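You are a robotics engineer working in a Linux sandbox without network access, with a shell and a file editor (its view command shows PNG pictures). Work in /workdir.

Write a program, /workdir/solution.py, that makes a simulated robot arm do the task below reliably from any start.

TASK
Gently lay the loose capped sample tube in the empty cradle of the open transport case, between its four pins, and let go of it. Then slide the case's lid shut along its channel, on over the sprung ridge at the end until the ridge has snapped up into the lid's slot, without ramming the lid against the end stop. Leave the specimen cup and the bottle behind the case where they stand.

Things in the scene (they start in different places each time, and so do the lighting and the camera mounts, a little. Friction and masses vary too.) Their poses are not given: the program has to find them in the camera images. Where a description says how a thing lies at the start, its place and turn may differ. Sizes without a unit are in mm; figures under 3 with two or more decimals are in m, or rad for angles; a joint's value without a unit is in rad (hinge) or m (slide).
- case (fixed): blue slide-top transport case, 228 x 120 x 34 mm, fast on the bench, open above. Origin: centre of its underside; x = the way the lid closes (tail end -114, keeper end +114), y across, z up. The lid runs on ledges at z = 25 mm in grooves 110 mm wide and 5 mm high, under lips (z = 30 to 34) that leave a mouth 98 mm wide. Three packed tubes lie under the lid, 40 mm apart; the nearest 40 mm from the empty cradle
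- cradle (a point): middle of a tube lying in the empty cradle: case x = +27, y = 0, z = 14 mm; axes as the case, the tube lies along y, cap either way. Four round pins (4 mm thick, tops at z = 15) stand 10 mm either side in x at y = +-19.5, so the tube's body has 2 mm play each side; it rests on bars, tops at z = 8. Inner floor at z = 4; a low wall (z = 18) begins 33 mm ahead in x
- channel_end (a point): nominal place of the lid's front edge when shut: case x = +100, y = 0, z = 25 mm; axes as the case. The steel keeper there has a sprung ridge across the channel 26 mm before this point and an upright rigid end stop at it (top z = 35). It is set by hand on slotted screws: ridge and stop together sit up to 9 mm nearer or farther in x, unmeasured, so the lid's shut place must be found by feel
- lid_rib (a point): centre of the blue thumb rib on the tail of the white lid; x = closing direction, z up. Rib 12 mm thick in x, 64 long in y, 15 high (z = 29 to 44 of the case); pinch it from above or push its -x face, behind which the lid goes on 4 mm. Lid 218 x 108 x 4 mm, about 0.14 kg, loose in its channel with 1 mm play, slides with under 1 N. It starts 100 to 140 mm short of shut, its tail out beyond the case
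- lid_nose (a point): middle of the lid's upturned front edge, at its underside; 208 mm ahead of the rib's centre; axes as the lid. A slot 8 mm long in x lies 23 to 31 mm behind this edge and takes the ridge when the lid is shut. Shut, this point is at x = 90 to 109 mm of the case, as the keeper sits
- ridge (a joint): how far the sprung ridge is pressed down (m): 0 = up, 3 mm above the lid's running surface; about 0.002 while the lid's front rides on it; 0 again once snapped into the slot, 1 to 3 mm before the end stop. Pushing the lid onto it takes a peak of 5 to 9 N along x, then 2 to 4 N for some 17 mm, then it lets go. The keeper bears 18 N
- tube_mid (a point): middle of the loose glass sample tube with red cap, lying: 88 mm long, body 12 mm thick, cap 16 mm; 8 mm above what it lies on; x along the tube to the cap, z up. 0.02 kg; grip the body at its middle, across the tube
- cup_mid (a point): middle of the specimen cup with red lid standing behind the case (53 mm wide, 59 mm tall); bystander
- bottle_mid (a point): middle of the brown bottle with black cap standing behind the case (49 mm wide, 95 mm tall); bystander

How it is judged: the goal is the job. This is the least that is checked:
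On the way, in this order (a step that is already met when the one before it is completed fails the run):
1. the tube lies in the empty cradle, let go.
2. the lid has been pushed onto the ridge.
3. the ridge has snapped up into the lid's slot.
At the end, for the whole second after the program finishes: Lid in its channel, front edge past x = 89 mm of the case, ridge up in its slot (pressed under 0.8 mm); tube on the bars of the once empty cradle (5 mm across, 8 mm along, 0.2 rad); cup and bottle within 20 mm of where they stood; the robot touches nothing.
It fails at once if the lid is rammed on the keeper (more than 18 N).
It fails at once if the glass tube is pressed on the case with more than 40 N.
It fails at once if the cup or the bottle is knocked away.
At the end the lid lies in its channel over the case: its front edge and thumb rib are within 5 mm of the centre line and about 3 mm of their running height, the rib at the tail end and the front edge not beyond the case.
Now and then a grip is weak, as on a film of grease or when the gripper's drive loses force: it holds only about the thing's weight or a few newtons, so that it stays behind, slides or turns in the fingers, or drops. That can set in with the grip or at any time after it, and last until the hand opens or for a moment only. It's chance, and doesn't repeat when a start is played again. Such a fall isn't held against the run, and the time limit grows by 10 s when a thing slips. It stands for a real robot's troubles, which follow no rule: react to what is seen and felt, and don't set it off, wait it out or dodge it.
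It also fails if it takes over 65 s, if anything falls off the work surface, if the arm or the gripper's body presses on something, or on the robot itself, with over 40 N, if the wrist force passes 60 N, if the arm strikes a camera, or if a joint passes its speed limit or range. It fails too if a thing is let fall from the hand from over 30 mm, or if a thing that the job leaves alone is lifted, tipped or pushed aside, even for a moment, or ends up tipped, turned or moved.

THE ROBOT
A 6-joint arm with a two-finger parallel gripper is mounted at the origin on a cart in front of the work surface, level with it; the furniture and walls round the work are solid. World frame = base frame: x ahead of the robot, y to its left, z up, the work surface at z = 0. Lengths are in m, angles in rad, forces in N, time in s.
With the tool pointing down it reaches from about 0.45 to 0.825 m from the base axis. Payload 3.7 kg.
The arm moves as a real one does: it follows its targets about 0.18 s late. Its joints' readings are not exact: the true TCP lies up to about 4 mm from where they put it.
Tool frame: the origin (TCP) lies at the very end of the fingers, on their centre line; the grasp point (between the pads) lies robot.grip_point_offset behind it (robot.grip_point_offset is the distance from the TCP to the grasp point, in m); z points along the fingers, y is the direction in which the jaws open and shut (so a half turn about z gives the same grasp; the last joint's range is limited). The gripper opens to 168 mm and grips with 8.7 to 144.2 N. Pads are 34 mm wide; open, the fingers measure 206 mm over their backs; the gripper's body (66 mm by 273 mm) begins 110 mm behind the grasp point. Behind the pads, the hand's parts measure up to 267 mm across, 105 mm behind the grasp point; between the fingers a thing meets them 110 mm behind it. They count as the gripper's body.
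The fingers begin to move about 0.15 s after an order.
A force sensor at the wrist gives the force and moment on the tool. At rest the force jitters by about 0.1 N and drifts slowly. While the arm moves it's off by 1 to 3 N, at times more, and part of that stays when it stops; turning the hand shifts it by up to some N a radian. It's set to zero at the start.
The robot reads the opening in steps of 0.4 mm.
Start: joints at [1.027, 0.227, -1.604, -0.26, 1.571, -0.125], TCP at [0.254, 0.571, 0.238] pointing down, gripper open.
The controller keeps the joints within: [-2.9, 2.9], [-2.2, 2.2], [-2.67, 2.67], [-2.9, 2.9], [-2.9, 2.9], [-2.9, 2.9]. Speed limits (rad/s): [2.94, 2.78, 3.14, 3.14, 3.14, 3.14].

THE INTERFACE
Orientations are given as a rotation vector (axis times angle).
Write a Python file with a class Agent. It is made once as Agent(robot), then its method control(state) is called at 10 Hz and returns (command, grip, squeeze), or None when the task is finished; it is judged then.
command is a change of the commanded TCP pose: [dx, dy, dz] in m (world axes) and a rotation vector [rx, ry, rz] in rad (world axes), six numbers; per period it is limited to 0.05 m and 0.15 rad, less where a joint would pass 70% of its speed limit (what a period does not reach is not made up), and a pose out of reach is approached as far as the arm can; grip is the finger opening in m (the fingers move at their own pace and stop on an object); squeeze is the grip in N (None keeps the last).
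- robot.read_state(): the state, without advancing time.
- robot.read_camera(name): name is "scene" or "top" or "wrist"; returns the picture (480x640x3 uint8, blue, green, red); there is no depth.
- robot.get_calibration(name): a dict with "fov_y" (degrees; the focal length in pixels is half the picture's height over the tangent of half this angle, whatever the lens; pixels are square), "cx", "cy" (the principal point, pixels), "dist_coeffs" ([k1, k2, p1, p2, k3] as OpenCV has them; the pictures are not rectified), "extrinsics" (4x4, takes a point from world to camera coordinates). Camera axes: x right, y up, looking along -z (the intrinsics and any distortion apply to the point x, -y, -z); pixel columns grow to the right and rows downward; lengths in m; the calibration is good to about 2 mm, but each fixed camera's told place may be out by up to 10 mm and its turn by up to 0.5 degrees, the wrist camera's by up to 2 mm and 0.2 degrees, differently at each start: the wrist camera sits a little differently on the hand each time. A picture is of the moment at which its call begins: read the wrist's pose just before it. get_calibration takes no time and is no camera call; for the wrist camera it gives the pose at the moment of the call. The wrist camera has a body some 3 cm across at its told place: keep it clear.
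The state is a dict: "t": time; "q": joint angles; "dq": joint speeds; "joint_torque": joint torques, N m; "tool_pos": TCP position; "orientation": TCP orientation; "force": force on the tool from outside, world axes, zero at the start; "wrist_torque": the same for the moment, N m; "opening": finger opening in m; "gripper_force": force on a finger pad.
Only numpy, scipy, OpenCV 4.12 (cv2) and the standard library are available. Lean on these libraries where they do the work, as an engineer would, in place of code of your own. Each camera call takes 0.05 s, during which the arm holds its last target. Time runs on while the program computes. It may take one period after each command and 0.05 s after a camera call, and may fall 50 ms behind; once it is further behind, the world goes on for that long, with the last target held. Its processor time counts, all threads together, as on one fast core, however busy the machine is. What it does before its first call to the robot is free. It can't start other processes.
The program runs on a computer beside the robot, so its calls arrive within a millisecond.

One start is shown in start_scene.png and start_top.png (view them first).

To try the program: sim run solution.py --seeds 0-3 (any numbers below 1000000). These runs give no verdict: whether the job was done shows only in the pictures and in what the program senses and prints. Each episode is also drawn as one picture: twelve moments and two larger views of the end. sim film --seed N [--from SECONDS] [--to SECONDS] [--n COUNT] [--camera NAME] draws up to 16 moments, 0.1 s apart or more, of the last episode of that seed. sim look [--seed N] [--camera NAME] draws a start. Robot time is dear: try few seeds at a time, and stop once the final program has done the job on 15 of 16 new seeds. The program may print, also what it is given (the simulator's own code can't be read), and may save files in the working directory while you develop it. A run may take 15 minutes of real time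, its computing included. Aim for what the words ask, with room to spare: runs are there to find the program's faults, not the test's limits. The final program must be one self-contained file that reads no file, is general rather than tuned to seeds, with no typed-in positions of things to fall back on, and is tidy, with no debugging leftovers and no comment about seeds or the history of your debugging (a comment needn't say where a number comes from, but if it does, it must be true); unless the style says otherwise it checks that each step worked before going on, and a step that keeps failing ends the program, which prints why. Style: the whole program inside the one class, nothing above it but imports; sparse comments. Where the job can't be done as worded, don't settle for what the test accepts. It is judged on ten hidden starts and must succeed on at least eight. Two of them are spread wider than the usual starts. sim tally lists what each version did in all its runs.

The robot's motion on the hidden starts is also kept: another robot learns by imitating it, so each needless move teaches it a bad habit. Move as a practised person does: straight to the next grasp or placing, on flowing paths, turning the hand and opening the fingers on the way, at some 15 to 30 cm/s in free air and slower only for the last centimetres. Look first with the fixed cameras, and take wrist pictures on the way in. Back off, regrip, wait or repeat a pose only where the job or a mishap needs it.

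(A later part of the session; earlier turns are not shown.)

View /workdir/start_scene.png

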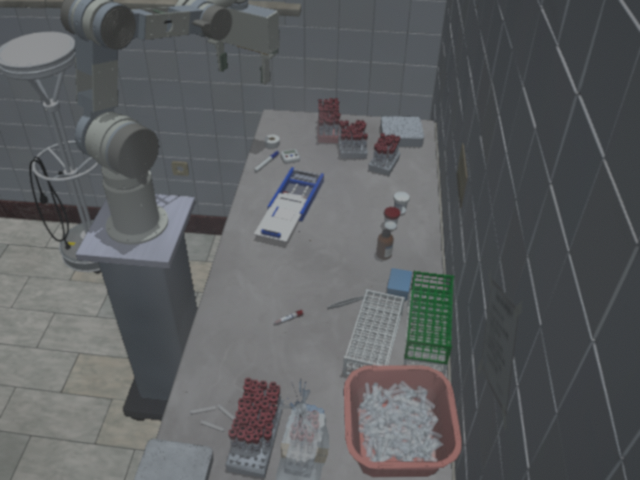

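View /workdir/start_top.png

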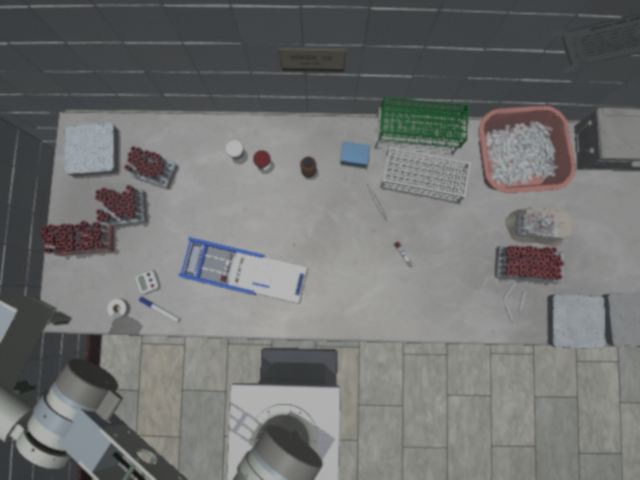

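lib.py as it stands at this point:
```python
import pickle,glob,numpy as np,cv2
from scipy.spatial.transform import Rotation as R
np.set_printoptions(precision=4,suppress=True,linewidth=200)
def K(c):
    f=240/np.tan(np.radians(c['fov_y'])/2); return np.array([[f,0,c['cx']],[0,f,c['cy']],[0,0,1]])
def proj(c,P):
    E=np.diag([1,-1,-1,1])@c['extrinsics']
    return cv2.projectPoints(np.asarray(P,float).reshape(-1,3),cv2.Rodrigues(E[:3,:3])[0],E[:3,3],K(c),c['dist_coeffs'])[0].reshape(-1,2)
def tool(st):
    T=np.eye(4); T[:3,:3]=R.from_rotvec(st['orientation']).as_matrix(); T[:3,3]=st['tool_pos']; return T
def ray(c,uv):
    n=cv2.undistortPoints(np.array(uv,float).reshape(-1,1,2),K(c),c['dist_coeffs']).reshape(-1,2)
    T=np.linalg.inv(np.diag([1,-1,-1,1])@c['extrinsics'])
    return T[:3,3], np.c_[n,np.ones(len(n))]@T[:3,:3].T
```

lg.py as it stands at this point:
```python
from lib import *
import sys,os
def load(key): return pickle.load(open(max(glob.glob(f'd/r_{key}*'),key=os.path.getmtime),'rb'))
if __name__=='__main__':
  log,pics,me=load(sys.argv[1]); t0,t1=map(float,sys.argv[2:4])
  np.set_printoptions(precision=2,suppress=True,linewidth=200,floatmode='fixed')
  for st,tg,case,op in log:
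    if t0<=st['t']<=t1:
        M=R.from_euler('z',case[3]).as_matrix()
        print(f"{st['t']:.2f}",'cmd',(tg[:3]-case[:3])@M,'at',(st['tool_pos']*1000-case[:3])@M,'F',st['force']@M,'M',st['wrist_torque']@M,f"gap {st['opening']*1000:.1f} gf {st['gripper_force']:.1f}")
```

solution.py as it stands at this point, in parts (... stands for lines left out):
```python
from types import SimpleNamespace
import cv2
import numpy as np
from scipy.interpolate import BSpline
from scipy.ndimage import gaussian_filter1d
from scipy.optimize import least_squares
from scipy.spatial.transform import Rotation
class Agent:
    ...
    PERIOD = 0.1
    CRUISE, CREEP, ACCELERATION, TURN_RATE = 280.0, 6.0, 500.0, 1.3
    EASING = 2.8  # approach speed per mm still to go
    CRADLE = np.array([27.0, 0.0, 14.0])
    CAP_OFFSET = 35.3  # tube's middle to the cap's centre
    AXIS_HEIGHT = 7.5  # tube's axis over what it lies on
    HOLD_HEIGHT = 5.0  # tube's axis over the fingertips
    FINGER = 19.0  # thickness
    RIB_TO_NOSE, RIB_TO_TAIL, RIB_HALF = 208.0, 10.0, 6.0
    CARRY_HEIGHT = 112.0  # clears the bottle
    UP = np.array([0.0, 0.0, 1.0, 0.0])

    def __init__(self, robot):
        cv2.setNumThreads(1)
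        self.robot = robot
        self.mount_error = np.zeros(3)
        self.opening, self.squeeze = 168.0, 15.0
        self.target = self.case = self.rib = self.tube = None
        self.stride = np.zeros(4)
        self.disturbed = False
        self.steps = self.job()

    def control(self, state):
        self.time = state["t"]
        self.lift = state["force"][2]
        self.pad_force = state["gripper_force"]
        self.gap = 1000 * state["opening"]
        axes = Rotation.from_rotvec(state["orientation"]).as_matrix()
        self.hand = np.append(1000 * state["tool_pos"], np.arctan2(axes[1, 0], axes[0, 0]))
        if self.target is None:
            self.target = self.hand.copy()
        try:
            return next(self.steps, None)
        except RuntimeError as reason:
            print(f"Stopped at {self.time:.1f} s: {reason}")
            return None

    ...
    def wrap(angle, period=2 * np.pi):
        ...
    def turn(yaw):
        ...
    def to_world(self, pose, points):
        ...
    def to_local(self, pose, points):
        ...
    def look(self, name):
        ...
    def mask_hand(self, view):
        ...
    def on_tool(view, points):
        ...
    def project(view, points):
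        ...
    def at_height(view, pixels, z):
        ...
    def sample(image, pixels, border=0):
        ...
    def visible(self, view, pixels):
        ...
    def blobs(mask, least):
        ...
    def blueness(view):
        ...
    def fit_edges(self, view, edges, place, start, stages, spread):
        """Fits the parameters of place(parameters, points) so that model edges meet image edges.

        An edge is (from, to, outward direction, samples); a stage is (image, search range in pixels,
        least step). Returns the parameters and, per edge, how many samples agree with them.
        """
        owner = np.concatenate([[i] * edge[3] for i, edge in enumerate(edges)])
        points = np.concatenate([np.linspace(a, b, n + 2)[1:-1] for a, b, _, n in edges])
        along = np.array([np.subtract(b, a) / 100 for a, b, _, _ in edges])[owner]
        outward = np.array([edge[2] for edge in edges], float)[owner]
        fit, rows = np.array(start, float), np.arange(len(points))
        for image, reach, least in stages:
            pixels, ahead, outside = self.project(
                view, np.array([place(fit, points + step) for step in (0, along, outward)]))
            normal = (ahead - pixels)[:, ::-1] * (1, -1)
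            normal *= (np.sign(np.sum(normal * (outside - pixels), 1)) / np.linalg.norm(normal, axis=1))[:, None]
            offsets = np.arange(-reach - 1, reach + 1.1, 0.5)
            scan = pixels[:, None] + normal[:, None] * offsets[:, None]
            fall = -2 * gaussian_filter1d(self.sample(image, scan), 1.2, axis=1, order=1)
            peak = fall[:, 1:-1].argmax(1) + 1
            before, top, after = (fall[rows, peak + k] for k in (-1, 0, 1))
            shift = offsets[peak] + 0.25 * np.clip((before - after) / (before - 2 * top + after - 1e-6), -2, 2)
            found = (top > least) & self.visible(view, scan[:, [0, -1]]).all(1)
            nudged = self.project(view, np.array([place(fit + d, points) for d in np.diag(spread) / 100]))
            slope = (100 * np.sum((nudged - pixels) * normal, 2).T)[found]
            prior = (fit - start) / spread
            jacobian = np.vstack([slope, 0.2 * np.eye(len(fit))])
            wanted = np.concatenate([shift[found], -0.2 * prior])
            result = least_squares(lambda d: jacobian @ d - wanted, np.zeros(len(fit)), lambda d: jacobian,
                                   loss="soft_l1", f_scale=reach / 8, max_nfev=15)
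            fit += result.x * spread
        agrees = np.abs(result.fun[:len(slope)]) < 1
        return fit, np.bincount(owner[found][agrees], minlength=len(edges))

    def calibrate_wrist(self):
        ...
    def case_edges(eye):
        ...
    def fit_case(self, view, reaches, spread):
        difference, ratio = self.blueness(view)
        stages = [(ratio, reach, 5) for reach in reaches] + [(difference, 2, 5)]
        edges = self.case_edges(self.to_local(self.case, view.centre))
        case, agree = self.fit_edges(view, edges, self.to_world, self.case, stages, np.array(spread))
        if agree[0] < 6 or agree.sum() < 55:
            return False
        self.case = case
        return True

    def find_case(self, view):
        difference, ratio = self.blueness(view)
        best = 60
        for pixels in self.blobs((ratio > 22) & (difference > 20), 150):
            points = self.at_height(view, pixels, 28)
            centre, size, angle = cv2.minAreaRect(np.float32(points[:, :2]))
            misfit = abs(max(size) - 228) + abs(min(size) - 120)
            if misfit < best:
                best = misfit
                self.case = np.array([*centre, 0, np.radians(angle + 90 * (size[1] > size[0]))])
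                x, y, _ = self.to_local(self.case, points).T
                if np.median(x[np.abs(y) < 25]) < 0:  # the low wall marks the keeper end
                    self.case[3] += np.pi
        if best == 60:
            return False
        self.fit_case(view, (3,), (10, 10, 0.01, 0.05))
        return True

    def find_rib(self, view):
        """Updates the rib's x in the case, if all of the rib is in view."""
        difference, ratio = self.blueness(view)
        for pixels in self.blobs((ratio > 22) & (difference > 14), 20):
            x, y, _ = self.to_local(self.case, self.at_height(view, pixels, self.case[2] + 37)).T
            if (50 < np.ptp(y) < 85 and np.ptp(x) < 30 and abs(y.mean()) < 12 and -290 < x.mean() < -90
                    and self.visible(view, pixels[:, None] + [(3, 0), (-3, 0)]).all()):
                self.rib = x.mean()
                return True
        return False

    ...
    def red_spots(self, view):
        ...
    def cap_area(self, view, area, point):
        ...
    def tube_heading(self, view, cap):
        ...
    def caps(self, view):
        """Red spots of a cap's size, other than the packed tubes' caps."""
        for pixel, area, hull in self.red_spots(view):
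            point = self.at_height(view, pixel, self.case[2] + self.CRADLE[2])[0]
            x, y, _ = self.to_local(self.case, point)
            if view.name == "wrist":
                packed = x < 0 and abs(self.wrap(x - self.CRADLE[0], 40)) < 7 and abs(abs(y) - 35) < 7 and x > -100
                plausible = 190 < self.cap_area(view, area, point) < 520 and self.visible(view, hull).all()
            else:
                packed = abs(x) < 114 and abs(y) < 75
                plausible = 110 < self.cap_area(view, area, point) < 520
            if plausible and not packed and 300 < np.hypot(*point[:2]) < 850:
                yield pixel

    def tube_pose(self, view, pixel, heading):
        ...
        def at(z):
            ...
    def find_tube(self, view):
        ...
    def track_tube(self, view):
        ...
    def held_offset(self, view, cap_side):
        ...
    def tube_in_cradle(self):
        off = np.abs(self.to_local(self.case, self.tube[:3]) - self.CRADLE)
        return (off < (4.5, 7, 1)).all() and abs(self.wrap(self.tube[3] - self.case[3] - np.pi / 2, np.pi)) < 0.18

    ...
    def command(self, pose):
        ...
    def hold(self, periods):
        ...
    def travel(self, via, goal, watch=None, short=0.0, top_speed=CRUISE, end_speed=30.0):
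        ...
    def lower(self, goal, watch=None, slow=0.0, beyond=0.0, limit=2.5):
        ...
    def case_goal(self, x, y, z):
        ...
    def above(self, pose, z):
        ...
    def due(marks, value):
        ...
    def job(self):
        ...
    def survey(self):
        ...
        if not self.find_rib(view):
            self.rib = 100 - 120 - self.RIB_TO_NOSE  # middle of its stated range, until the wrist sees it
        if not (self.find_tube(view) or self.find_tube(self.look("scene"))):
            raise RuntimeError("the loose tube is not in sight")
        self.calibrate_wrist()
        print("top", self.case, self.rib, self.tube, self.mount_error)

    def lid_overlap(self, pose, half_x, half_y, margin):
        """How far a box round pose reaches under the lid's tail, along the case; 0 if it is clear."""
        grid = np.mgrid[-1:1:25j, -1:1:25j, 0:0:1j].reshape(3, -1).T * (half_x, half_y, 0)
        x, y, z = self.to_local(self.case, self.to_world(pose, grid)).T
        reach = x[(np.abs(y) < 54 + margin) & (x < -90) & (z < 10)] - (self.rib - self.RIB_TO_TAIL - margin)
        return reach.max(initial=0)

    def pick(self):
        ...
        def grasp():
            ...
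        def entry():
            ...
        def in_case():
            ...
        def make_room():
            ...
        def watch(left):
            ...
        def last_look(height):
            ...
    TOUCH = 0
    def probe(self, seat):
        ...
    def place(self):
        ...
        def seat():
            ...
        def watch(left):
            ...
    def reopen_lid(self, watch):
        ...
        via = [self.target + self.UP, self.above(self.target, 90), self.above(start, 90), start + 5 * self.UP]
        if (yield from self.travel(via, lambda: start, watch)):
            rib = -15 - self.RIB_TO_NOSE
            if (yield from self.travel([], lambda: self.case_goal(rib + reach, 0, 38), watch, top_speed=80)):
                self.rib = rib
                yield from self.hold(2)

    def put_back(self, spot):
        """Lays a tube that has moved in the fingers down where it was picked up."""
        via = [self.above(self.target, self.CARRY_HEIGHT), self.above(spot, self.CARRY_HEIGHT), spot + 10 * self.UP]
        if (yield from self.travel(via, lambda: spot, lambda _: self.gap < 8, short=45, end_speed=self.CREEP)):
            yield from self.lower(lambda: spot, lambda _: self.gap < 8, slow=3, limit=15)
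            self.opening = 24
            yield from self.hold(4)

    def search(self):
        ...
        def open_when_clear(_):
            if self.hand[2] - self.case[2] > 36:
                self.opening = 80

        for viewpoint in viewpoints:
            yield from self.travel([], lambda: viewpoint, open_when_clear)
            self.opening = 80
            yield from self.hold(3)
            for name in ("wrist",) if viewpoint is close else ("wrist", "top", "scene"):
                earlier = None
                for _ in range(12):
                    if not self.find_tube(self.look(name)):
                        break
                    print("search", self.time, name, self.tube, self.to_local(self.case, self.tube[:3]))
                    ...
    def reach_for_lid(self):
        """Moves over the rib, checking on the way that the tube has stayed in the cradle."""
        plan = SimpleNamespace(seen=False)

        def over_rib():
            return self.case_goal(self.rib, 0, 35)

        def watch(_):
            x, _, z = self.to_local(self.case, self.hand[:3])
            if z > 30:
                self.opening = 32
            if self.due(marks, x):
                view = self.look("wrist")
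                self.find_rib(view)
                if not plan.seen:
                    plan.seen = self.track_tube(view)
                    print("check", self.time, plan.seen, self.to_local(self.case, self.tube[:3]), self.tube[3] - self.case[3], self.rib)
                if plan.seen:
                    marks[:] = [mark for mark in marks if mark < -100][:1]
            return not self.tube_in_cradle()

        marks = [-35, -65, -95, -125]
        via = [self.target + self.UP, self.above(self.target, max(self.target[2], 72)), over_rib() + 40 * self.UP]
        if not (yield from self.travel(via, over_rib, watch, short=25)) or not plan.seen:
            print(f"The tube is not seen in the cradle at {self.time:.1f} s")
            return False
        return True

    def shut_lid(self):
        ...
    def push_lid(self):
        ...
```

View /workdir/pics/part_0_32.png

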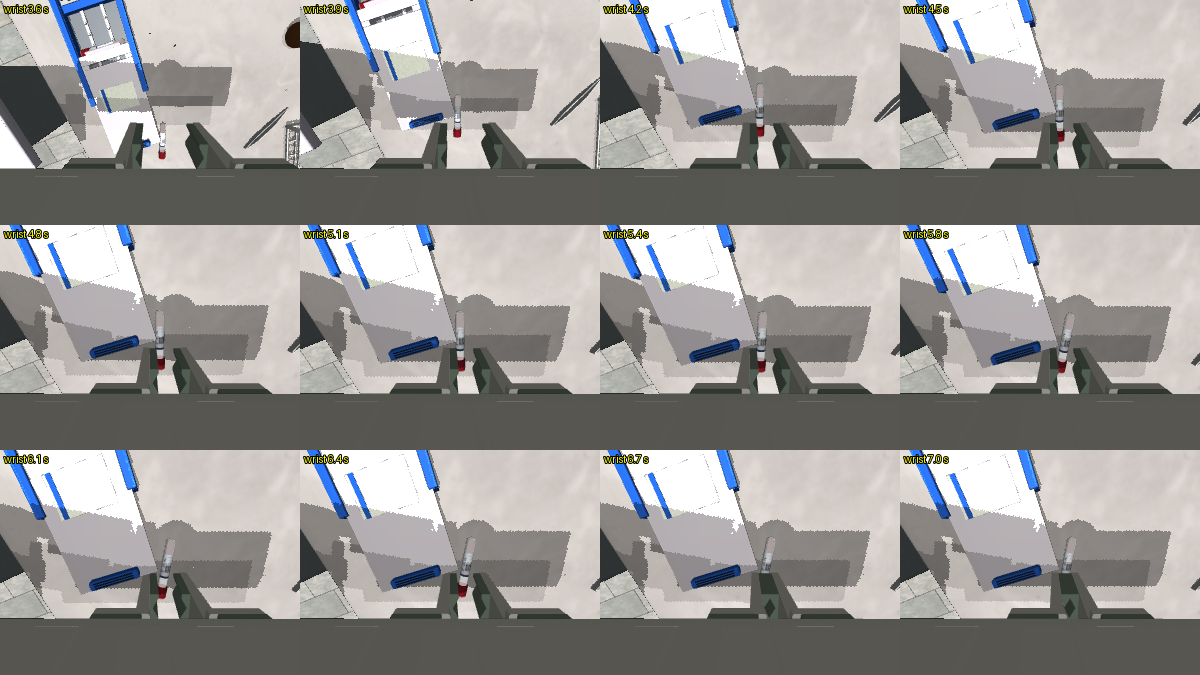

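```bash
cd /workdir; python3 - <<'E'
s=open('solution.py').read()
def rep(a,b,n=1):
    global s
    assert s.count(a)==n,(a,s.count(a)); s=s.replace(a,b)
rep('''    CARRY_HEIGHT = 112.0''','''    BENCH = -1.7  # the arm's height reading with the fingertips on the bench
    CARRY_HEIGHT = 110.0''')
rep("        self.disturbed = False\n","        self.nudged = 0.0  # how far the lid may have been pushed since its rib was last seen\n        self.disturbed = False\n")
rep("fit, rows = np.array(start, float), np.arange(len(points))","fit, moved, rows = np.array(start, float), np.zeros(len(start)), np.arange(len(points))")
rep("            prior = (fit - start) / spread\n","")
rep("-0.2 * prior]","-0.2 * moved]")
rep("            fit += result.x * spread\n","            moved += result.x\n            fit = start + moved * spread\n")
rep("np.array([*centre, 0, np.radians","np.array([*centre, self.BENCH, np.radians")
rep("(10, 10, 0.01, 0.05)","(10, 10, 0, 0.05)")
rep("                self.rib = x.mean()\n","                self.rib, self.nudged = x.mean(), 0.0\n")
rep("        if agree[0] < 6 or agree.sum() < 55:","        if agree[0] < 5 or agree.sum() < 50 or abs(case[2]) > 6:")
a=s.index("    def lid_overlap"); b=s.index("    def put_back")
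s=s[:a]+'''    def lid_overlap(self, pose, half_x, half_y):
        """How far a box round pose reaches under the lid's tail, along the case, with a margin; 0 if clear."""
        grid = np.mgrid[-1:1:25j, -1:1:25j, 0:0:1j].reshape(3, -1).T * (half_x, half_y, 0)
        x, y, z = self.to_local(self.case, self.to_world(pose, grid)).T
        return np.max(x[(np.abs(y) < 59) & (x < -90) & (z < 10)] - self.rib + self.RIB_TO_TAIL + 6, initial=0)

    def along_case(self, distance):
        return np.append(self.turn(self.case[3])[:, 0] * distance, 0)

    def pick(self):
        placing = self.case_goal(*self.CRADLE)[3]
        nearest = self.target[3] if self.disturbed else placing
        yaw = nearest + self.wrap(self.tube[3] - nearest, np.pi)
        yaw -= np.pi * np.sign(yaw - placing) * (abs(yaw - placing) > 1.9)
        plan = SimpleNamespace(seen=self.disturbed, width=40, nudge=0)

        def grasp():
            return np.append(self.tube[:3] - (0, 0, self.HOLD_HEIGHT), yaw + self.wrap(self.tube[3] - yaw, np.pi))

        def entry():
            return grasp() - self.along_case(plan.nudge)

        def make_room():
            on_case = self.tube[2] - self.case[2] > 10
            plan.width = 24 if on_case or self.lid_overlap(grasp(), 17, 20 + self.FINGER) else 40
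            plan.nudge = self.lid_overlap(grasp(), 17, plan.width / 2 + self.FINGER)

        def watch(left):
            if self.due(case_marks, self.to_local(self.case, self.hand[:3])[0]):
                if self.fit_case(self.look("wrist"), (20, 8, 4), (10, 10, 0, 0.03)):
                    case_marks.clear()
                    print("case", self.time, self.case)
            if self.due(tube_marks, left):
                view = self.look("wrist")
                self.find_rib(view)
                plan.seen |= self.track_tube(view)
                make_room()
                print("tube", self.time, self.tube, plan, self.rib)
            if left < 420:
                self.opening = plan.width if plan.seen else 60

        def last_look(height):
            if self.due(tube_marks, height):
                plan.seen |= self.track_tube(self.look("wrist"))
                print("tube", self.time, self.tube, plan)
            return not plan.seen and not tube_marks

        case_marks, tube_marks = [] if self.disturbed else [70, 10, -50], [260, 150, 80]
        make_room()
        high = np.clip(self.target[2], grasp()[2] + 70, 150)
        via = [self.above(entry(), high), entry() + self.UP]
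        if np.linalg.norm(via[0] - self.target) > 400:
            # Swing round the arm's base rather than cut across it.
            bow = (self.target + via[0]) / 2
            bow[:2] *= max(1, 1040 / np.hypot(*bow[:2]) - 1)
            via.insert(0, bow)
        yield from self.travel(via, entry, watch, short=55, end_speed=self.CREEP)
        self.opening, tube_marks = plan.width, [55]
        withdraw = self.lid_overlap(grasp(), 44, 8)
        if plan.nudge:
            # The lid's tail overhangs a finger's place: push it on, passing just over the tube.
            if (yield from self.lower(lambda: entry() + 18 * self.UP, last_look, slow=8)) != "reached":
                return False
            self.nudged += plan.nudge
            if not (yield from self.travel([], lambda: grasp() + 18 * self.UP, lambda _: self.pad_force > 4, top_speed=60)):
                return False
            yield from self.hold(1)
        # On the case the fingers may meet its rim or pins, so they feel their way from the rim's height.
        slow = max(1, self.case[2] + 35 - grasp()[2]) if self.tube[2] - self.case[2] > 10 else 1
        ending = yield from self.lower(grasp, last_look, slow)
        print("pick", ending, self.hand, self.hand[2] - self.case[2])
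        if ending == "watch" or self.hand[2] - grasp()[2] > 10:
            print(f"No way down to the tube at {self.time:.1f} s")
            return False
        if ending != "reached":
            yield self.command(self.target + 0.5 * self.UP)
        self.opening = 0
        for _ in range(10):
            yield self.command(self.target)
            if self.gap < 7 or (self.gap < 17 and self.pad_force > 0.6 * self.squeeze):
                break
        if not 9 < self.gap < 14:
            print(f"Missed the tube at {self.time:.1f} s")
            return False
        if withdraw:
            clear = self.target + 4 * self.UP - self.along_case(withdraw)
            yield from self.travel([self.target + 4 * self.UP], lambda: clear, top_speed=100)
        return True

    def place(self):
        cap_side = np.sign(np.cos(self.tube[3] - self.target[3]))
        spot, plan = self.target.copy(), SimpleNamespace(y=0.0, shifted=False)

        def seat():
            # If the lid's nose is close, come down ahead of it and slant back underneath.
            crowding = np.clip(self.rib + self.nudged + self.RIB_TO_NOSE + 6, 0, 9)
            ahead = crowding * np.clip((self.target[2] - self.case[2] - 19) / 6, 0, 1)
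            return self.case_goal(self.CRADLE[0] + ahead, plan.y, self.CRADLE[2] - self.HOLD_HEIGHT)

        def watch(left):
            if self.gap > 8 and self.due(marks, left):
                view = self.look("wrist")
                # Pictures taken at speed are smeared; only the last is sharp enough to give the height.
                ok = self.fit_case(view, (16, 6, 3), (5, 5, 2 * (left < 45), 0.02))
                self.find_rib(view)
                plan.shifted = abs(self.held_offset(view, cap_side)) > 4
                print("carry", self.time, ok, self.case, self.held_offset(view, cap_side), self.rib)
            return self.gap < 8 or plan.shifted

        marks, ending = [], "watch"
        if self.rib + self.nudged + self.RIB_TO_NOSE > 3:
            yield from self.reopen_lid(watch)
        marks = [190, 65]
        via = [self.target + self.UP, self.above(self.target, self.CARRY_HEIGHT),
               self.above(seat(), self.CARRY_HEIGHT), seat() + 10 * self.UP]
        if (yield from self.travel(via, lambda: seat() + 6 * self.UP, watch, short=45, end_speed=self.CREEP)):
            marks = [42]
            for next_y in (1.5, -1.5, None):
                ending = yield from self.lower(seat, watch, slow=6, beyond=3, limit=1.5)
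                print("seat", ending, self.to_local(self.case, self.hand[:3]))
                if ending != "fingers" or self.hand[2] - seat()[2] < 2.5 or next_y is None:
                    break
                # A pad has come down on a pin: try a little to one side.
                plan.y = next_y
                yield self.command(self.target + 1.5 * self.UP)
                yield self.command(self.above(seat(), self.target[2]))
                yield from self.hold(3)
        if ending == "watch" or self.hand[2] - seat()[2] > 9:
            yield from self.hold(3)
            print(f"The tube {'was lost' if self.gap < 8 else 'is not right in the fingers'} at {self.time:.1f} s")
            if self.gap > 8:
                yield from self.put_back(spot)
            return False
        self.opening = 16
        yield from self.hold(3)
        self.tube = np.append(self.to_world(self.case, self.CRADLE), self.target[3] + np.pi * (cap_side < 0))
        return True

    def reopen_lid(self, watch):
        """Pushes the rib back with a finger's back, until the fingers have room at the cradle."""
        reach, rib = self.RIB_HALF + self.gap / 2 + self.FINGER, -10 - self.RIB_TO_NOSE
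        start = self.case_goal(self.rib + self.nudged + reach + 8, 0, 39)
        via = [self.target + self.UP, self.above(self.target, 90), self.above(start, 90), start + self.UP]
        if ((yield from self.travel(via, lambda: start, watch))
                and (yield from self.travel([], lambda: self.case_goal(rib + reach, 0, 39), watch, top_speed=80))):
            self.rib, self.nudged = rib, 0.0
            yield from self.hold(1)

'''+s[b:]
rep('''                    if not self.find_tube(self.look(name)):
                        break
''','''                    view = self.look(name)
                    if name == "wrist":
                        self.find_rib(view)
                    if not self.find_tube(view):
                        break
''')
rep("                self.opening = 32\n","                self.opening = 40\n")
rep("        plan = SimpleNamespace(seen=False)\n","        plan = SimpleNamespace(seen=False)\n        self.disturbed = True\n")
open('solution.py','w').write(s)
w=open('wrap.py').read()
a=w.index("    def probe"); b=w.index("    def control")
w=w[:a]+w[b:]; w=w.replace("    TOUCH = 6\n","")
open('wrap.py','w').write(w)
E
bash dev.sh 32,39,20,23
```

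```text
seed 32: ran (23.0 s)
  peaks (forces smoothed over 0.04 s; joint_speed as a share of its limit): {'wrist_N': 7.52, 'joint_speed': 0.46}
  printed:
    top [432.8   63.69  -1.7    1.48] -224.07272873035407 [ 467.78 -182.19    5.8     4.35] [ 0.22 -0.57 -0.44]
    case 2.6 [428.82  42.46  -1.7    1.48]
    tube 3.15 [ 467.78 -182.19    5.8     4.35] namespace(seen=False, width=24, nudge=np.float64(44.608976645137346)) -224.07272873035407
    tube 3.6 [ 463.14 -202.53    5.8     4.35] namespace(seen=True, width=24, nudge=np.float64(23.93820850765212)) -224.07272873035407
    tube 3.95 [ 463.85 -200.26    5.8     4.35] namespace(seen=True, width=24, nudge=np.float64(22.44680925421298)) -220.2670649655336
    tube 4.2 [ 463.85 -200.26    5.8     4.35] namespace(seen=True, width=24, nudge=np.float64(22.44680925421298))
    pick reached [ 463.57 -199.75    1.56    1.2 ] 3.260829208500402
    carry 12.55 True [429.6   52.71  -1.7    1.48] -1.4239836608200918 -222.75358713749003
    carry 13.0 True [430.07  49.97  -1.7    1.48] -1.3958288394377476 -220.29087993329458
    carry 13.45 True [429.21  43.31  -3.36   1.48] -0.8571097523433764 -220.29087993329458
    seat load [27.11 -0.15 10.93]
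    check 16.5 True [26.73  2.9  14.  ] 1.5882034701960388 -222.39057026722864
    stop 80.43729823274728 103.51923908017898 True 2.8827249258756638 3.3396968990564346
    Lid shut at 21.7 s
    REC 7562
seed 39: ran (30.35 s)
  peaks (forces smoothed over 0.04 s; joint_speed as a share of its limit): {'wrist_N': 10.48, 'joint_speed': 0.46}
  printed:
    top [441.61  24.88  -1.7    1.47] -220.7650105249286 [-86.28 604.55   5.8    3.98] [0.84 0.82 0.41]
    tube 1.3 [-86.28 604.55   5.8    3.98] namespace(seen=False, width=40, nudge=np.float64(0.0)) -220.7650105249286
    tube 1.75 [-86.28 604.55   5.8    3.98] namespace(seen=False, width=40, nudge=np.float64(0.0)) -220.7650105249286
    tube 2.0 [-86.28 604.55   5.8    3.98] namespace(seen=False, width=40, nudge=np.float64(0.0)) -220.7650105249286
    tube 2.35 [-86.28 604.55   5.8    3.98] namespace(seen=False, width=40, nudge=np.float64(0.0))
    pick watch [-87.09 605.02  52.89   0.84] 54.590379563291265
    No way down to the tube at 2.4 s
    search 3.4 wrist [-274.09  762.9     5.8     3.16] [665.66 783.46   7.5 ]
    search 3.65 wrist [-275.01  763.03    5.8     3.16] [665.7  784.39   7.5 ]
    tube 4.2 [-287.92  769.9     5.8     3.16] namespace(seen=True, width=40, nudge=np.float64(0.0)) -220.7650105249286
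    tube 4.85 [-287.92  769.9     5.8     3.16] namespace(seen=True, width=40, nudge=np.float64(0.0)) -220.7650105249286
    tube 5.3 [-287.92  769.9     5.8     3.16] namespace(seen=True, width=40, nudge=np.float64(0.0)) -220.7650105249286
    tube 5.55 [-287.92  769.9     5.8     3.16] namespace(seen=True, width=40, nudge=np.float64(0.0))
    pick reached [-288.16  769.9     1.21    0.02] 2.9105583332763043
    Missed the tube at 7.4 s
    search 10.45 top [ 456.87 -262.49    5.8     2.67] [-284.56  -42.87    7.5 ]
    search 10.75 top [ 456.87 -262.49    5.8     2.67] [-284.56  -42.87    7.5 ]
    tube 15.7 [ 451.15 -258.78    5.8     2.64] namespace(seen=True, width=40, nudge=np.float64(0.0)) -215.68123111415824
    tube 16.15 [ 450.63 -257.63    5.8     2.65] namespace(seen=True, width=40, nudge=np.float64(0.0)) -215.68123111415824
    tube 16.5 [ 450.23 -256.68    5.8     2.67] namespace(seen=True, width=40, nudge=np.float64(0.0)) -215.68123111415824
    tube 16.85 [ 449.74 -256.67    5.8     2.67] namespace(seen=True, width=40, nudge=np.float64(0.0))
    pick reached [ 449.77 -256.14    1.68   -0.47] 3.3836622910553382
    carry 19.8 True [435.34  29.78  -1.7    1.48] -0.5439621256065124 -220.5881724330148
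    carry 20.35 True [435.99  28.1   -1.7    1.48] -0.4307420654921117 -220.5881724330148
    carry 20.7 True [436.31  27.52  -1.6    1.48] -0.5843974421510438 -220.5881724330148
    seat load [26.88 -0.45  9.32]
    check 24.05 True [28.95 -0.13 14.  ] 1.5951903255503532 -217.86564573331088
    stop 78.45280769392218 101.1606782951413 True 2.928180992603302 2.595864236354828
    Lid shut at 29.1 s
    REC 6904
seed 20: ran (19.6 s)
  peaks (forces smoothed over 0.04 s; joint_speed as a share of its limit): {'wrist_N': 11.5, 'joint_speed': 0.24}
  printed:
    top [422.34  79.67  -1.7    1.59] -225.5852660065908 [ 550.31 -413.23    5.8     1.59] [ 0.03 -0.   -0.3 ]
    case 2.5 [422.09  87.58  -1.7    1.59]
    tube 3.95 [ 549.06 -399.41    5.8     1.57] namespace(seen=True, width=40, nudge=np.float64(0.0)) -225.5852660065908
    tube 4.4 [ 548.69 -398.3     5.8     1.57] namespace(seen=True, width=40, nudge=np.float64(0.0)) -225.5852660065908
    tube 4.65 [ 548.91 -397.67    5.8     1.59] namespace(seen=True, width=40, nudge=np.float64(0.0)) -225.5852660065908
    tube 5.0 [ 548.58 -397.68    5.8     1.57] namespace(seen=True, width=40, nudge=np.float64(0.0))
    pick reached [ 548.62 -397.06    1.14   -1.57] 2.844011341667169
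    carry 8.85 True [421.89  90.47  -1.7    1.59] -2.066753953627405 -225.42512318580947
    carry 9.3 True [422.63  88.68  -1.7    1.59] -1.627654913677162 -225.42512318580947
    carry 9.75 True [423.19  88.19  -1.35   1.59] -1.4195114092990408 -225.42512318580947
    seat load [26.88 -0.55  8.51]
    check 13.2 True [26.76  0.27 14.  ] 1.5375493955869541 -222.19841522263255
    stop 75.24138038678225 98.3995370098142 True 2.622174695134163 2.765745297074318
    Lid shut at 18.3 s
    REC 9891
seed 23: ran (18.7 s)
  peaks (forces smoothed over 0.04 s; joint_speed as a share of its limit): {'wrist_N': 10.68, 'joint_speed': 0.52}
  printed:
    top [619.31  93.31  -1.7    1.37] -224.83071726869036 [ 564.81 -308.03    5.8     1.15] [-0.45  0.21 -1.26]
    case 2.4 [613.39  97.9   -1.7    1.38]
    tube 3.55 [ 561.82 -302.23    5.8     1.15] namespace(seen=True, width=40, nudge=np.float64(0.0)) -222.36116510703982
    tube 4.0 [ 563.09 -302.13    5.8     1.19] namespace(seen=True, width=40, nudge=np.float64(0.0)) -221.9288825182294
    tube 4.25 [ 562.8  -301.58    5.8     1.19] namespace(seen=True, width=40, nudge=np.float64(0.0)) -222.21106513372268
    tube 4.6 [ 563.01 -301.8     5.8     1.19] namespace(seen=True, width=40, nudge=np.float64(0.0))
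    pick reached [ 563.2  -301.25    1.42    1.19] 3.1171961075840326
    carry 8.05 True [612.68  99.41  -1.7    1.38] -1.0354217019593506 -222.21106513372268
    carry 8.6 False [612.68  99.41  -1.7    1.38] -0.7958810923538877 -222.21106513372268
    carry 8.95 True [613.74  97.94  -1.28   1.38] -0.7568123350885259 -222.21106513372268
    seat load [27.22 -0.42  9.05]
    check 12.4 True [30.36  0.48 14.  ] 4.642497128476436 -222.442940118838
    stop 80.01854578105545 102.44672924921151 True 2.9914703965187073 1.6559084504842758
    Lid shut at 17.4 s
    REC 2096
seed 20 drawn, picture: /workdir/pics/film_13_20.png
seed 23 drawn, picture: /workdir/pics/film_13_23.png
seed 32 drawn, picture: /workdir/pics/film_13_32.png
seed 39 drawn, picture: /workdir/pics/film_13_39.png
4 run
```

```bash
cd /workdir; cat > an2.py <<'E'
from lib import *
from lg import load
import sys
from solution import Agent
class Rb:
    def read_state(s): return s.st
    def get_calibration(s,n): return s.c
    def read_camera(s,n): return s.im
np.set_printoptions(precision=2,suppress=True); T=[]
for key in sys.argv[1:]:
    log,pics,me=load(key); r=Rb(); a=Agent(r); a.mount_error=me; final=log[-1][2]; a.rib=-228
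    for n,r.im,r.c,r.st in pics[2:]:
        v=a.look(n); p=a.to_local(final,v.tool_pos)
        if abs(p[0]-27)<6 and p[2]<55 and v.gap<14:
            a.case=final.copy(); a.case[2]=-1.7; a.fit_case(v,(6,3),(5,5,0,.03)); 
            df,ra=a.blueness(v); e=a.case_edges(a.to_local(final,v.centre))
            _,ag=a.fit_edges(v,e,a.to_world,final,[(df,2,5)],np.array((5,5,2,.03)))
            print(key,me,'z free',final[2].round(2),'fixed-free',a.to_local(final,a.case[:3]),ag)
            im=cv2.resize(r.im,None,fx=1.5,fy=1.5,interpolation=cv2.INTER_CUBIC)
            for ed in e:
                for q in a.project(v,a.to_world(final,np.linspace(ed[0],ed[1],ed[3]))): im[int(np.clip(round(q[1]*1.5+.25),0,719)),int(np.clip(round(q[0]*1.5+.25),0,959))]=(0,255,255)
            T.append(im[250:580,290:930])
T+=[T[0]*0]*(-len(T)%3)
cv2.imwrite('m.png',np.vstack([np.hstack(T[i:i+3]) for i in range(0,len(T),3)]))
E
python3 an2.py 6437 7059 8558 7562 6904 9891 2096
```

View /workdir/m.png

```text
6437 [-1.38  0.3   0.7 ] z free -1.68 fixed-free [-0.    0.   -0.02] [12  0  0  0  1 30 30  6  6]
8558 [ 0.96  0.07 -1.26] z free -1.84 fixed-free [ 0.01 -0.02  0.14] [22  0  0  0  0 30 22  6  6]
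6904 [0.84 0.82 0.41] z free -1.6 fixed-free [-0.    0.02 -0.1 ] [19  0  0  0  0 30 27  6  6]
9891 [ 0.03 -0.   -0.3 ] z free -1.35 fixed-free [ 0.01  0.05 -0.35] [18  0  0  0  0 30 28  6  6]
2096 [-0.45  0.21 -1.26] z free -1.28 fixed-free [ 0.01  0.08 -0.42] [21  0  0  1  1 30 28  6  6]
```

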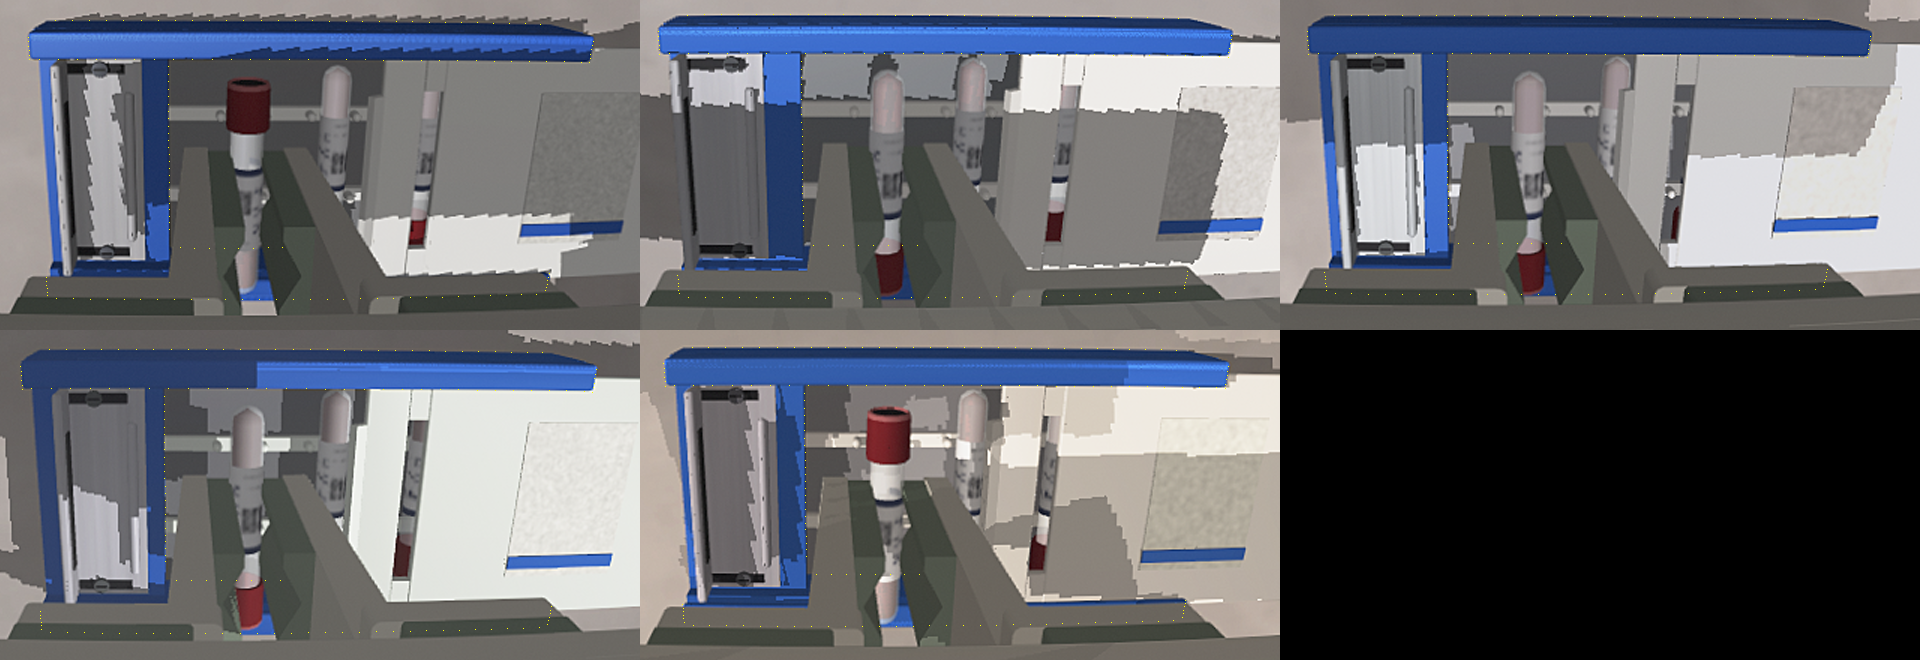

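```bash
cd /workdir; python3 - <<'E'
s=open('solution.py').read()
def rep(a,b,n=1):
    global s
    assert s.count(a)==n,(a,s.count(a)); s=s.replace(a,b)
rep('''    def find_case(self, view):''','''    def register(self, view):
        """Shifts a lagging view so that the case appears where it is known to be."""
        known = self.case
        self.fit_case(view, (16, 6, 3), (5, 5, 0, 0))
        view.centre += (known - self.case)[:3]
        self.case = known

    def find_case(self, view):''')
rep('''            if plausible and not packed and 300 < np.hypot(*point[:2]) < 850:''','''            sides = np.array(cv2.minAreaRect(hull)[1]) + 1
            in_reach = point[0] > 270 and np.hypot(*point[:2]) < 850
            if plausible and in_reach and not packed and sides.max() < 2 * sides.min():''')
a=s.index("        plan = SimpleNamespace(seen=self.disturbed, width"); b=s.index('''        print("pick", ending''')
s=s[:a]+'''        plan = SimpleNamespace(seen=self.disturbed)

        def grasp():
            return np.append(self.tube[:3] - (0, 0, self.HOLD_HEIGHT), yaw + self.wrap(self.tube[3] - yaw, np.pi))

        def observe():
            view = self.look("wrist")
            self.find_rib(view)
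            plan.seen |= self.track_tube(view)
            print("tube", self.time, self.tube, plan, self.rib)

        def watch(left):
            if self.due(case_marks, self.to_local(self.case, self.hand[:3])[0]):
                if self.fit_case(self.look("wrist"), (20, 8, 4), (10, 10, 0, 0.03)):
                    case_marks.clear()
                    print("case", self.time, self.case)
            if self.due(tube_marks, left):
                observe()
            if left < 450:
                self.opening = 40

        def last_look(height):
            if self.due(tube_marks, height):
                observe()
            return not plan.seen and not tube_marks

        case_marks, tube_marks = [] if self.disturbed else [70, 10, -50], [260, 150, 85]
        via = [self.above(grasp(), np.clip(self.target[2], grasp()[2] + 70, 150)), grasp() + self.UP]
        if np.linalg.norm(via[0] - self.target) > 400:
            # Swing round the arm's base rather than cut across it.
            bow = (self.target + via[0]) / 2
            bow[:2] *= max(1, 1040 / np.hypot(*bow[:2]) - 1)
            via.insert(0, bow)
        yield from self.travel(via, grasp, watch, short=60, end_speed=self.CREEP)
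        tube_marks, withdraw = [55], self.lid_overlap(grasp(), 44, 8)
        on_case = self.tube[2] - self.case[2] > 10
        if on_case or self.lid_overlap(grasp(), 20, 23 + self.FINGER):
            # Little room: take a sharp picture from just above and go in with the fingers close.
            yield from self.travel([], lambda: grasp() + 42 * self.UP, end_speed=60)
            yield from self.hold(2)
            observe()
            self.opening, tube_marks, withdraw = 24, [], self.lid_overlap(grasp(), 44, 8)
            if not plan.seen or not (yield from self.nudge_lid(grasp())):
                return False
        # On the case the fingers may meet its rim or pins, so they feel their way from the rim's height.
        ending = yield from self.lower(grasp, last_look, max(1, self.case[2] + 35 - grasp()[2]) if on_case else 1)
'''+s[b:]
rep('''    def place(self):''','''    def nudge_lid(self, grasp):
        """If the lid's tail overhangs a finger's place, pushes it on, passing just over the tube."""
        distance = self.lid_overlap(grasp, 17, self.opening / 2 + self.FINGER)
        if not distance:
            return True
        level = grasp + 18 * self.UP
        entry = level - self.along_case(distance)
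        yield from self.travel([], lambda: entry + 20 * self.UP, end_speed=50)
        if (yield from self.lower(lambda: entry, slow=8)) != "reached":
            return False
        self.nudged += distance
        through = yield from self.travel([], lambda: level, lambda _: self.pad_force > 4, top_speed=60)
        yield from self.hold(1)
        return through

    def place(self):''')
rep('''                # Pictures taken at speed are smeared; only the last is sharp enough to give the height.
                ok = self.fit_case(view, (16, 6, 3), (5, 5, 2 * (left < 45), 0.02))''','''                # Pictures taken in flight are too smeared to give the height.
                ok = self.fit_case(view, (16, 6, 3), (5, 5, 2 * (left < 52), 0.02))''')
rep("marks = [190, 65]","marks = [190, 85]")
rep("marks = [42]","marks = [50, 24]")
rep('''                view = self.look("wrist")
                self.find_rib(view)
                if not plan.seen:''','''                view = self.look("wrist")
                self.register(view)
                self.find_rib(view)
                if not plan.seen:''')
rep("(off < (4.5, 7, 1))","(off < (5.5, 7, 1))")
open('solution.py','w').write(s)
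w=open('wrap.py').read()
w=w.replace("            #HOOK\n",'''            if c is not None and DROP is not None:
                x=s.to_local(s.case,s.hand[:3])
                if s.tdrop is None and 9<s.gap<14 and s.opening==0 and DROP(x,s): s.tdrop=s.time; print('DROP',s.time,x)
                if s.tdrop is not None and s.time<s.tdrop+0.25: c=(c[0],0.02,c[2])
''').replace("s.log=[];","s.log=[]; s.tdrop=None;")
open('wrap.py','w').write(w)
E
cat > dev.sh <<'E'
(cat solution.py wrap.py; echo "DROP = ${2:-None}") > dev.py; sim run dev.py --seeds $1
E
bash dev.sh 3 "lambda x,s: x[2]>8"; bash dev.sh 4 "lambda x,s: x[2]>70";  bash dev.sh 5 "lambda x,s: x[0]>-270";
```

```text
seed 3: ran (30.65 s)
  peaks (forces smoothed over 0.04 s; joint_speed as a share of its limit): {'wrist_N': 13.68, 'joint_speed': 0.43}
  printed:
    top [451.94  84.74  -1.7    1.61] -223.47079989504144 [ 542.32 -346.87    5.8     4.42] [ 0.13 -0.11 -0.36]
    case 2.5 [448.91  91.51  -1.7    1.62]
    tube 3.65 [ 542.32 -346.87    5.8     4.42] namespace(seen=False) -221.23531600383552
    tube 4.1 [ 538.59 -336.67    5.8     4.42] namespace(seen=True) -220.90819959219908
    tube 4.45 [ 538.72 -336.08    5.8     4.42] namespace(seen=True) -221.4383875745832
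    tube 4.8 [ 538.94 -336.59    5.8     4.42] namespace(seen=True) -221.4383875745832
    pick reached [ 539.16 -336.06    1.71    1.27] 3.4119657661160065
    DROP 6.75 [-431.    -69.88    9.47]
    The tube was lost at 7.7 s
    search 9.7 top [ 536.19 -344.95    5.8     4.69] [-439.94  -67.56    7.5 ]
    search 10.0 top [ 535.57 -345.09    5.8     4.71] [-440.06  -66.94    7.5 ]
    tube 10.45 [ 535.57 -345.09    5.8     4.71] namespace(seen=True) -220.35561225709841
    tube 11.1 [ 550.19 -339.6     5.8     4.15] namespace(seen=True) -220.7062181735633
    tube 11.45 [ 550.36 -339.81    5.8     4.15] namespace(seen=True) -220.7062181735633
    tube 12.1 [ 549.94 -340.09    5.8     4.17] namespace(seen=True) -220.7062181735633
    pick reached [ 550.16 -339.73    1.57    1.03] 3.2652400906012167
    The tube was lost at 14.6 s
    search 15.55 wrist [ 548.56 -339.07    5.8     4.17] [-434.63  -80.18    7.5 ]
    search 15.8 wrist [ 548.6  -339.2     5.8     4.17] [-434.76  -80.22    7.5 ]
    tube 15.8 [ 548.61 -339.2     5.8     4.17] namespace(seen=True) -220.94895797239965
    tube 16.5 [ 548.59 -339.31    5.8     4.17] namespace(seen=True) -220.94895797239965
    pick reached [ 548.72 -339.13    1.37    1.03] 3.0654488198953374
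    carry 20.15 True [448.47  94.74  -1.7    1.62] -1.4695288112285354 -224.046344921442
    carry 20.5 True [449.12  93.58  -1.7    1.62] -1.4110977382807803 -222.42630685017366
    carry 20.95 True [449.76  92.74  -1.78   1.61] -1.819886712539848 -222.42630685017366
    carry 21.3 True [449.83  92.61  -1.55   1.62] -1.1352105138464736 -222.42630685017366
    seat load [27.01 -0.84  8.82]
    check 24.55 True [27.89 -0.45 14.  ] 1.595533786015315 -222.23837518369024
    stop 69.6371936968058 92.68050660187313 True 3.1419387459754944 1.620534025132656
    Lid shut at 29.4 s
    REC 7966
seed 3 drawn, picture: /workdir/pics/film_14_3.png
1 run
seed 4: ran (24.15 s)
  peaks (forces smoothed over 0.04 s; joint_speed as a share of its limit): {'wrist_N': 10.3, 'joint_speed': 0.41}
  printed:
    top [549.84  81.42  -1.7    1.35] -220.54608075872224 [ 555.72 -270.36    5.8     5.11] [0.46 0.03 2.02]
    case 2.5 [554.05  77.59  -1.7    1.37]
    tube 3.45 [ 563.5  -274.55    5.8     5.13] namespace(seen=True) -220.54608075872224
    tube 3.8 [ 562.99 -273.54    5.8     5.13] namespace(seen=True) -220.54608075872224
    tube 4.15 [ 562.44 -272.94    5.8     5.13] namespace(seen=True) -220.54608075872224
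    tube 4.5 [ 562.36 -273.19    5.8     5.13] namespace(seen=True) -220.54608075872224
    pick reached [ 562.56 -272.49    1.15   -1.15] 2.8451265911498163
    DROP 7.05 [-323.25  -76.05   85.33]
    The tube was lost at 8.0 s
    search 8.45 wrist [ 583.87 -195.78    5.8     0.05] [-261.67  -84.52    7.5 ]
    search 8.7 wrist [ 583.99 -195.86    5.8     0.05] [-261.73  -84.66    7.5 ]
    tube 8.7 [ 584.05 -195.82    5.8     0.05] namespace(seen=True) -219.70730284401589
    tube 9.6 [ 583.44 -195.6     5.8     0.05] namespace(seen=True) -219.70730284401589
    tube 9.95 [ 583.17 -195.29    5.8     0.05] namespace(seen=True) -219.70730284401589
    tube 10.4 [ 582.85 -194.      5.8     0.02] namespace(seen=True) -219.70730284401589
    pick reached [ 583.15 -193.74    1.59    0.02] 3.286956079643648
    carry 13.45 True [552.87  79.4   -1.7    1.37] 0.010068434700798434 -221.23799751491117
    carry 13.9 False [552.87  79.4   -1.7    1.37] -0.05188994515067691 -220.86727682311593
    carry 14.25 True [554.33  77.53  -1.33   1.37] 0.010196049438405907 -220.86727682311593
    carry 14.6 True [554.47  77.45  -1.41   1.37] 0.0244000448551418 -220.86727682311593
    seat load [27.29 -0.28  9.22]
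    check 17.75 True [28.42 -0.35 14.  ] 4.689908448548156 -219.47490437965288
    stop 78.41657814017131 101.62520694003827 True 3.1328077241778374 2.6866471767425537
    Lid shut at 22.9 s
    REC 7060
seed 4 drawn, picture: /workdir/pics/film_15_4.png
1 run
seed 5: ran (23.9 s)
  peaks (forces smoothed over 0.04 s; joint_speed as a share of its limit): {'wrist_N': 9.89, 'joint_speed': 0.31}
  printed:
    top [514.09 216.77  -1.7    1.45] -235.48380379074274 [ 526.46 -236.92    5.8     5.27] [1.53 0.41 1.23]
    case 2.0 [510.78 216.88  -1.7    1.47]
    tube 3.25 [ 524.59 -238.97    5.8     5.32] namespace(seen=True) -235.44831788419128
    tube 3.7 [ 524.8  -237.34    5.8     5.31] namespace(seen=True) -235.44831788419128
    tube 4.05 [ 525.36 -236.55    5.8     5.29] namespace(seen=True) -235.44831788419128
    tube 4.4 [ 525.4  -236.57    5.8     5.29] namespace(seen=True) -235.44831788419128
    pick reached [ 525.6  -235.87    1.7    -0.99] 3.3992708627653707
    DROP 7.45 [-267.64  -40.49  113.73]
    carry 7.95 True [510.22 219.33  -1.7    1.46] inf -237.8890092616771
    The tube was lost at 8.3 s
    search 8.8 wrist [605.79  20.88   5.8    0.12] [-187.17 -116.11    7.5 ]
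    search 9.05 wrist [605.72  20.89   5.8    0.12] [-187.16 -116.04    7.5 ]
    tube 9.05 [605.71  20.9    5.8    0.12] namespace(seen=True) -237.596878726857
    tube 9.95 [605.24  20.93   5.8    0.12] namespace(seen=True) -237.596878726857
    tube 10.2 [604.87  21.69   5.8    0.1 ] namespace(seen=True) -237.596878726857
    tube 10.55 [604.76  22.37   5.8    0.09] namespace(seen=True) -237.596878726857
    pick reached [604.55  23.01   1.25   0.09] 2.953396485447273
    carry 13.4 True [509.99 218.92  -1.7    1.46] 0.25130924695676526 -237.596878726857
    carry 13.85 False [509.99 218.92  -1.7    1.46] -0.038395838795977966 -237.596878726857
    carry 14.3 True [511.17 217.46  -1.46   1.46] 0.05223863789758809 -237.596878726857
    carry 14.55 True [511.34 217.48  -1.35   1.46] 0.042864618021724255 -237.596878726857
    seat load [27.5  -0.27  8.78]
    check 17.8 True [28.27 -0.47 14.  ] 4.679657663450387 -235.8321059889259
    stop 69.5620952011514 91.88082036603262 True 2.967389300465584 2.1410970389842987
    Lid shut at 22.6 s
    REC 7367
seed 5 drawn, picture: /workdir/pics/film_16_5.png
1 run
```

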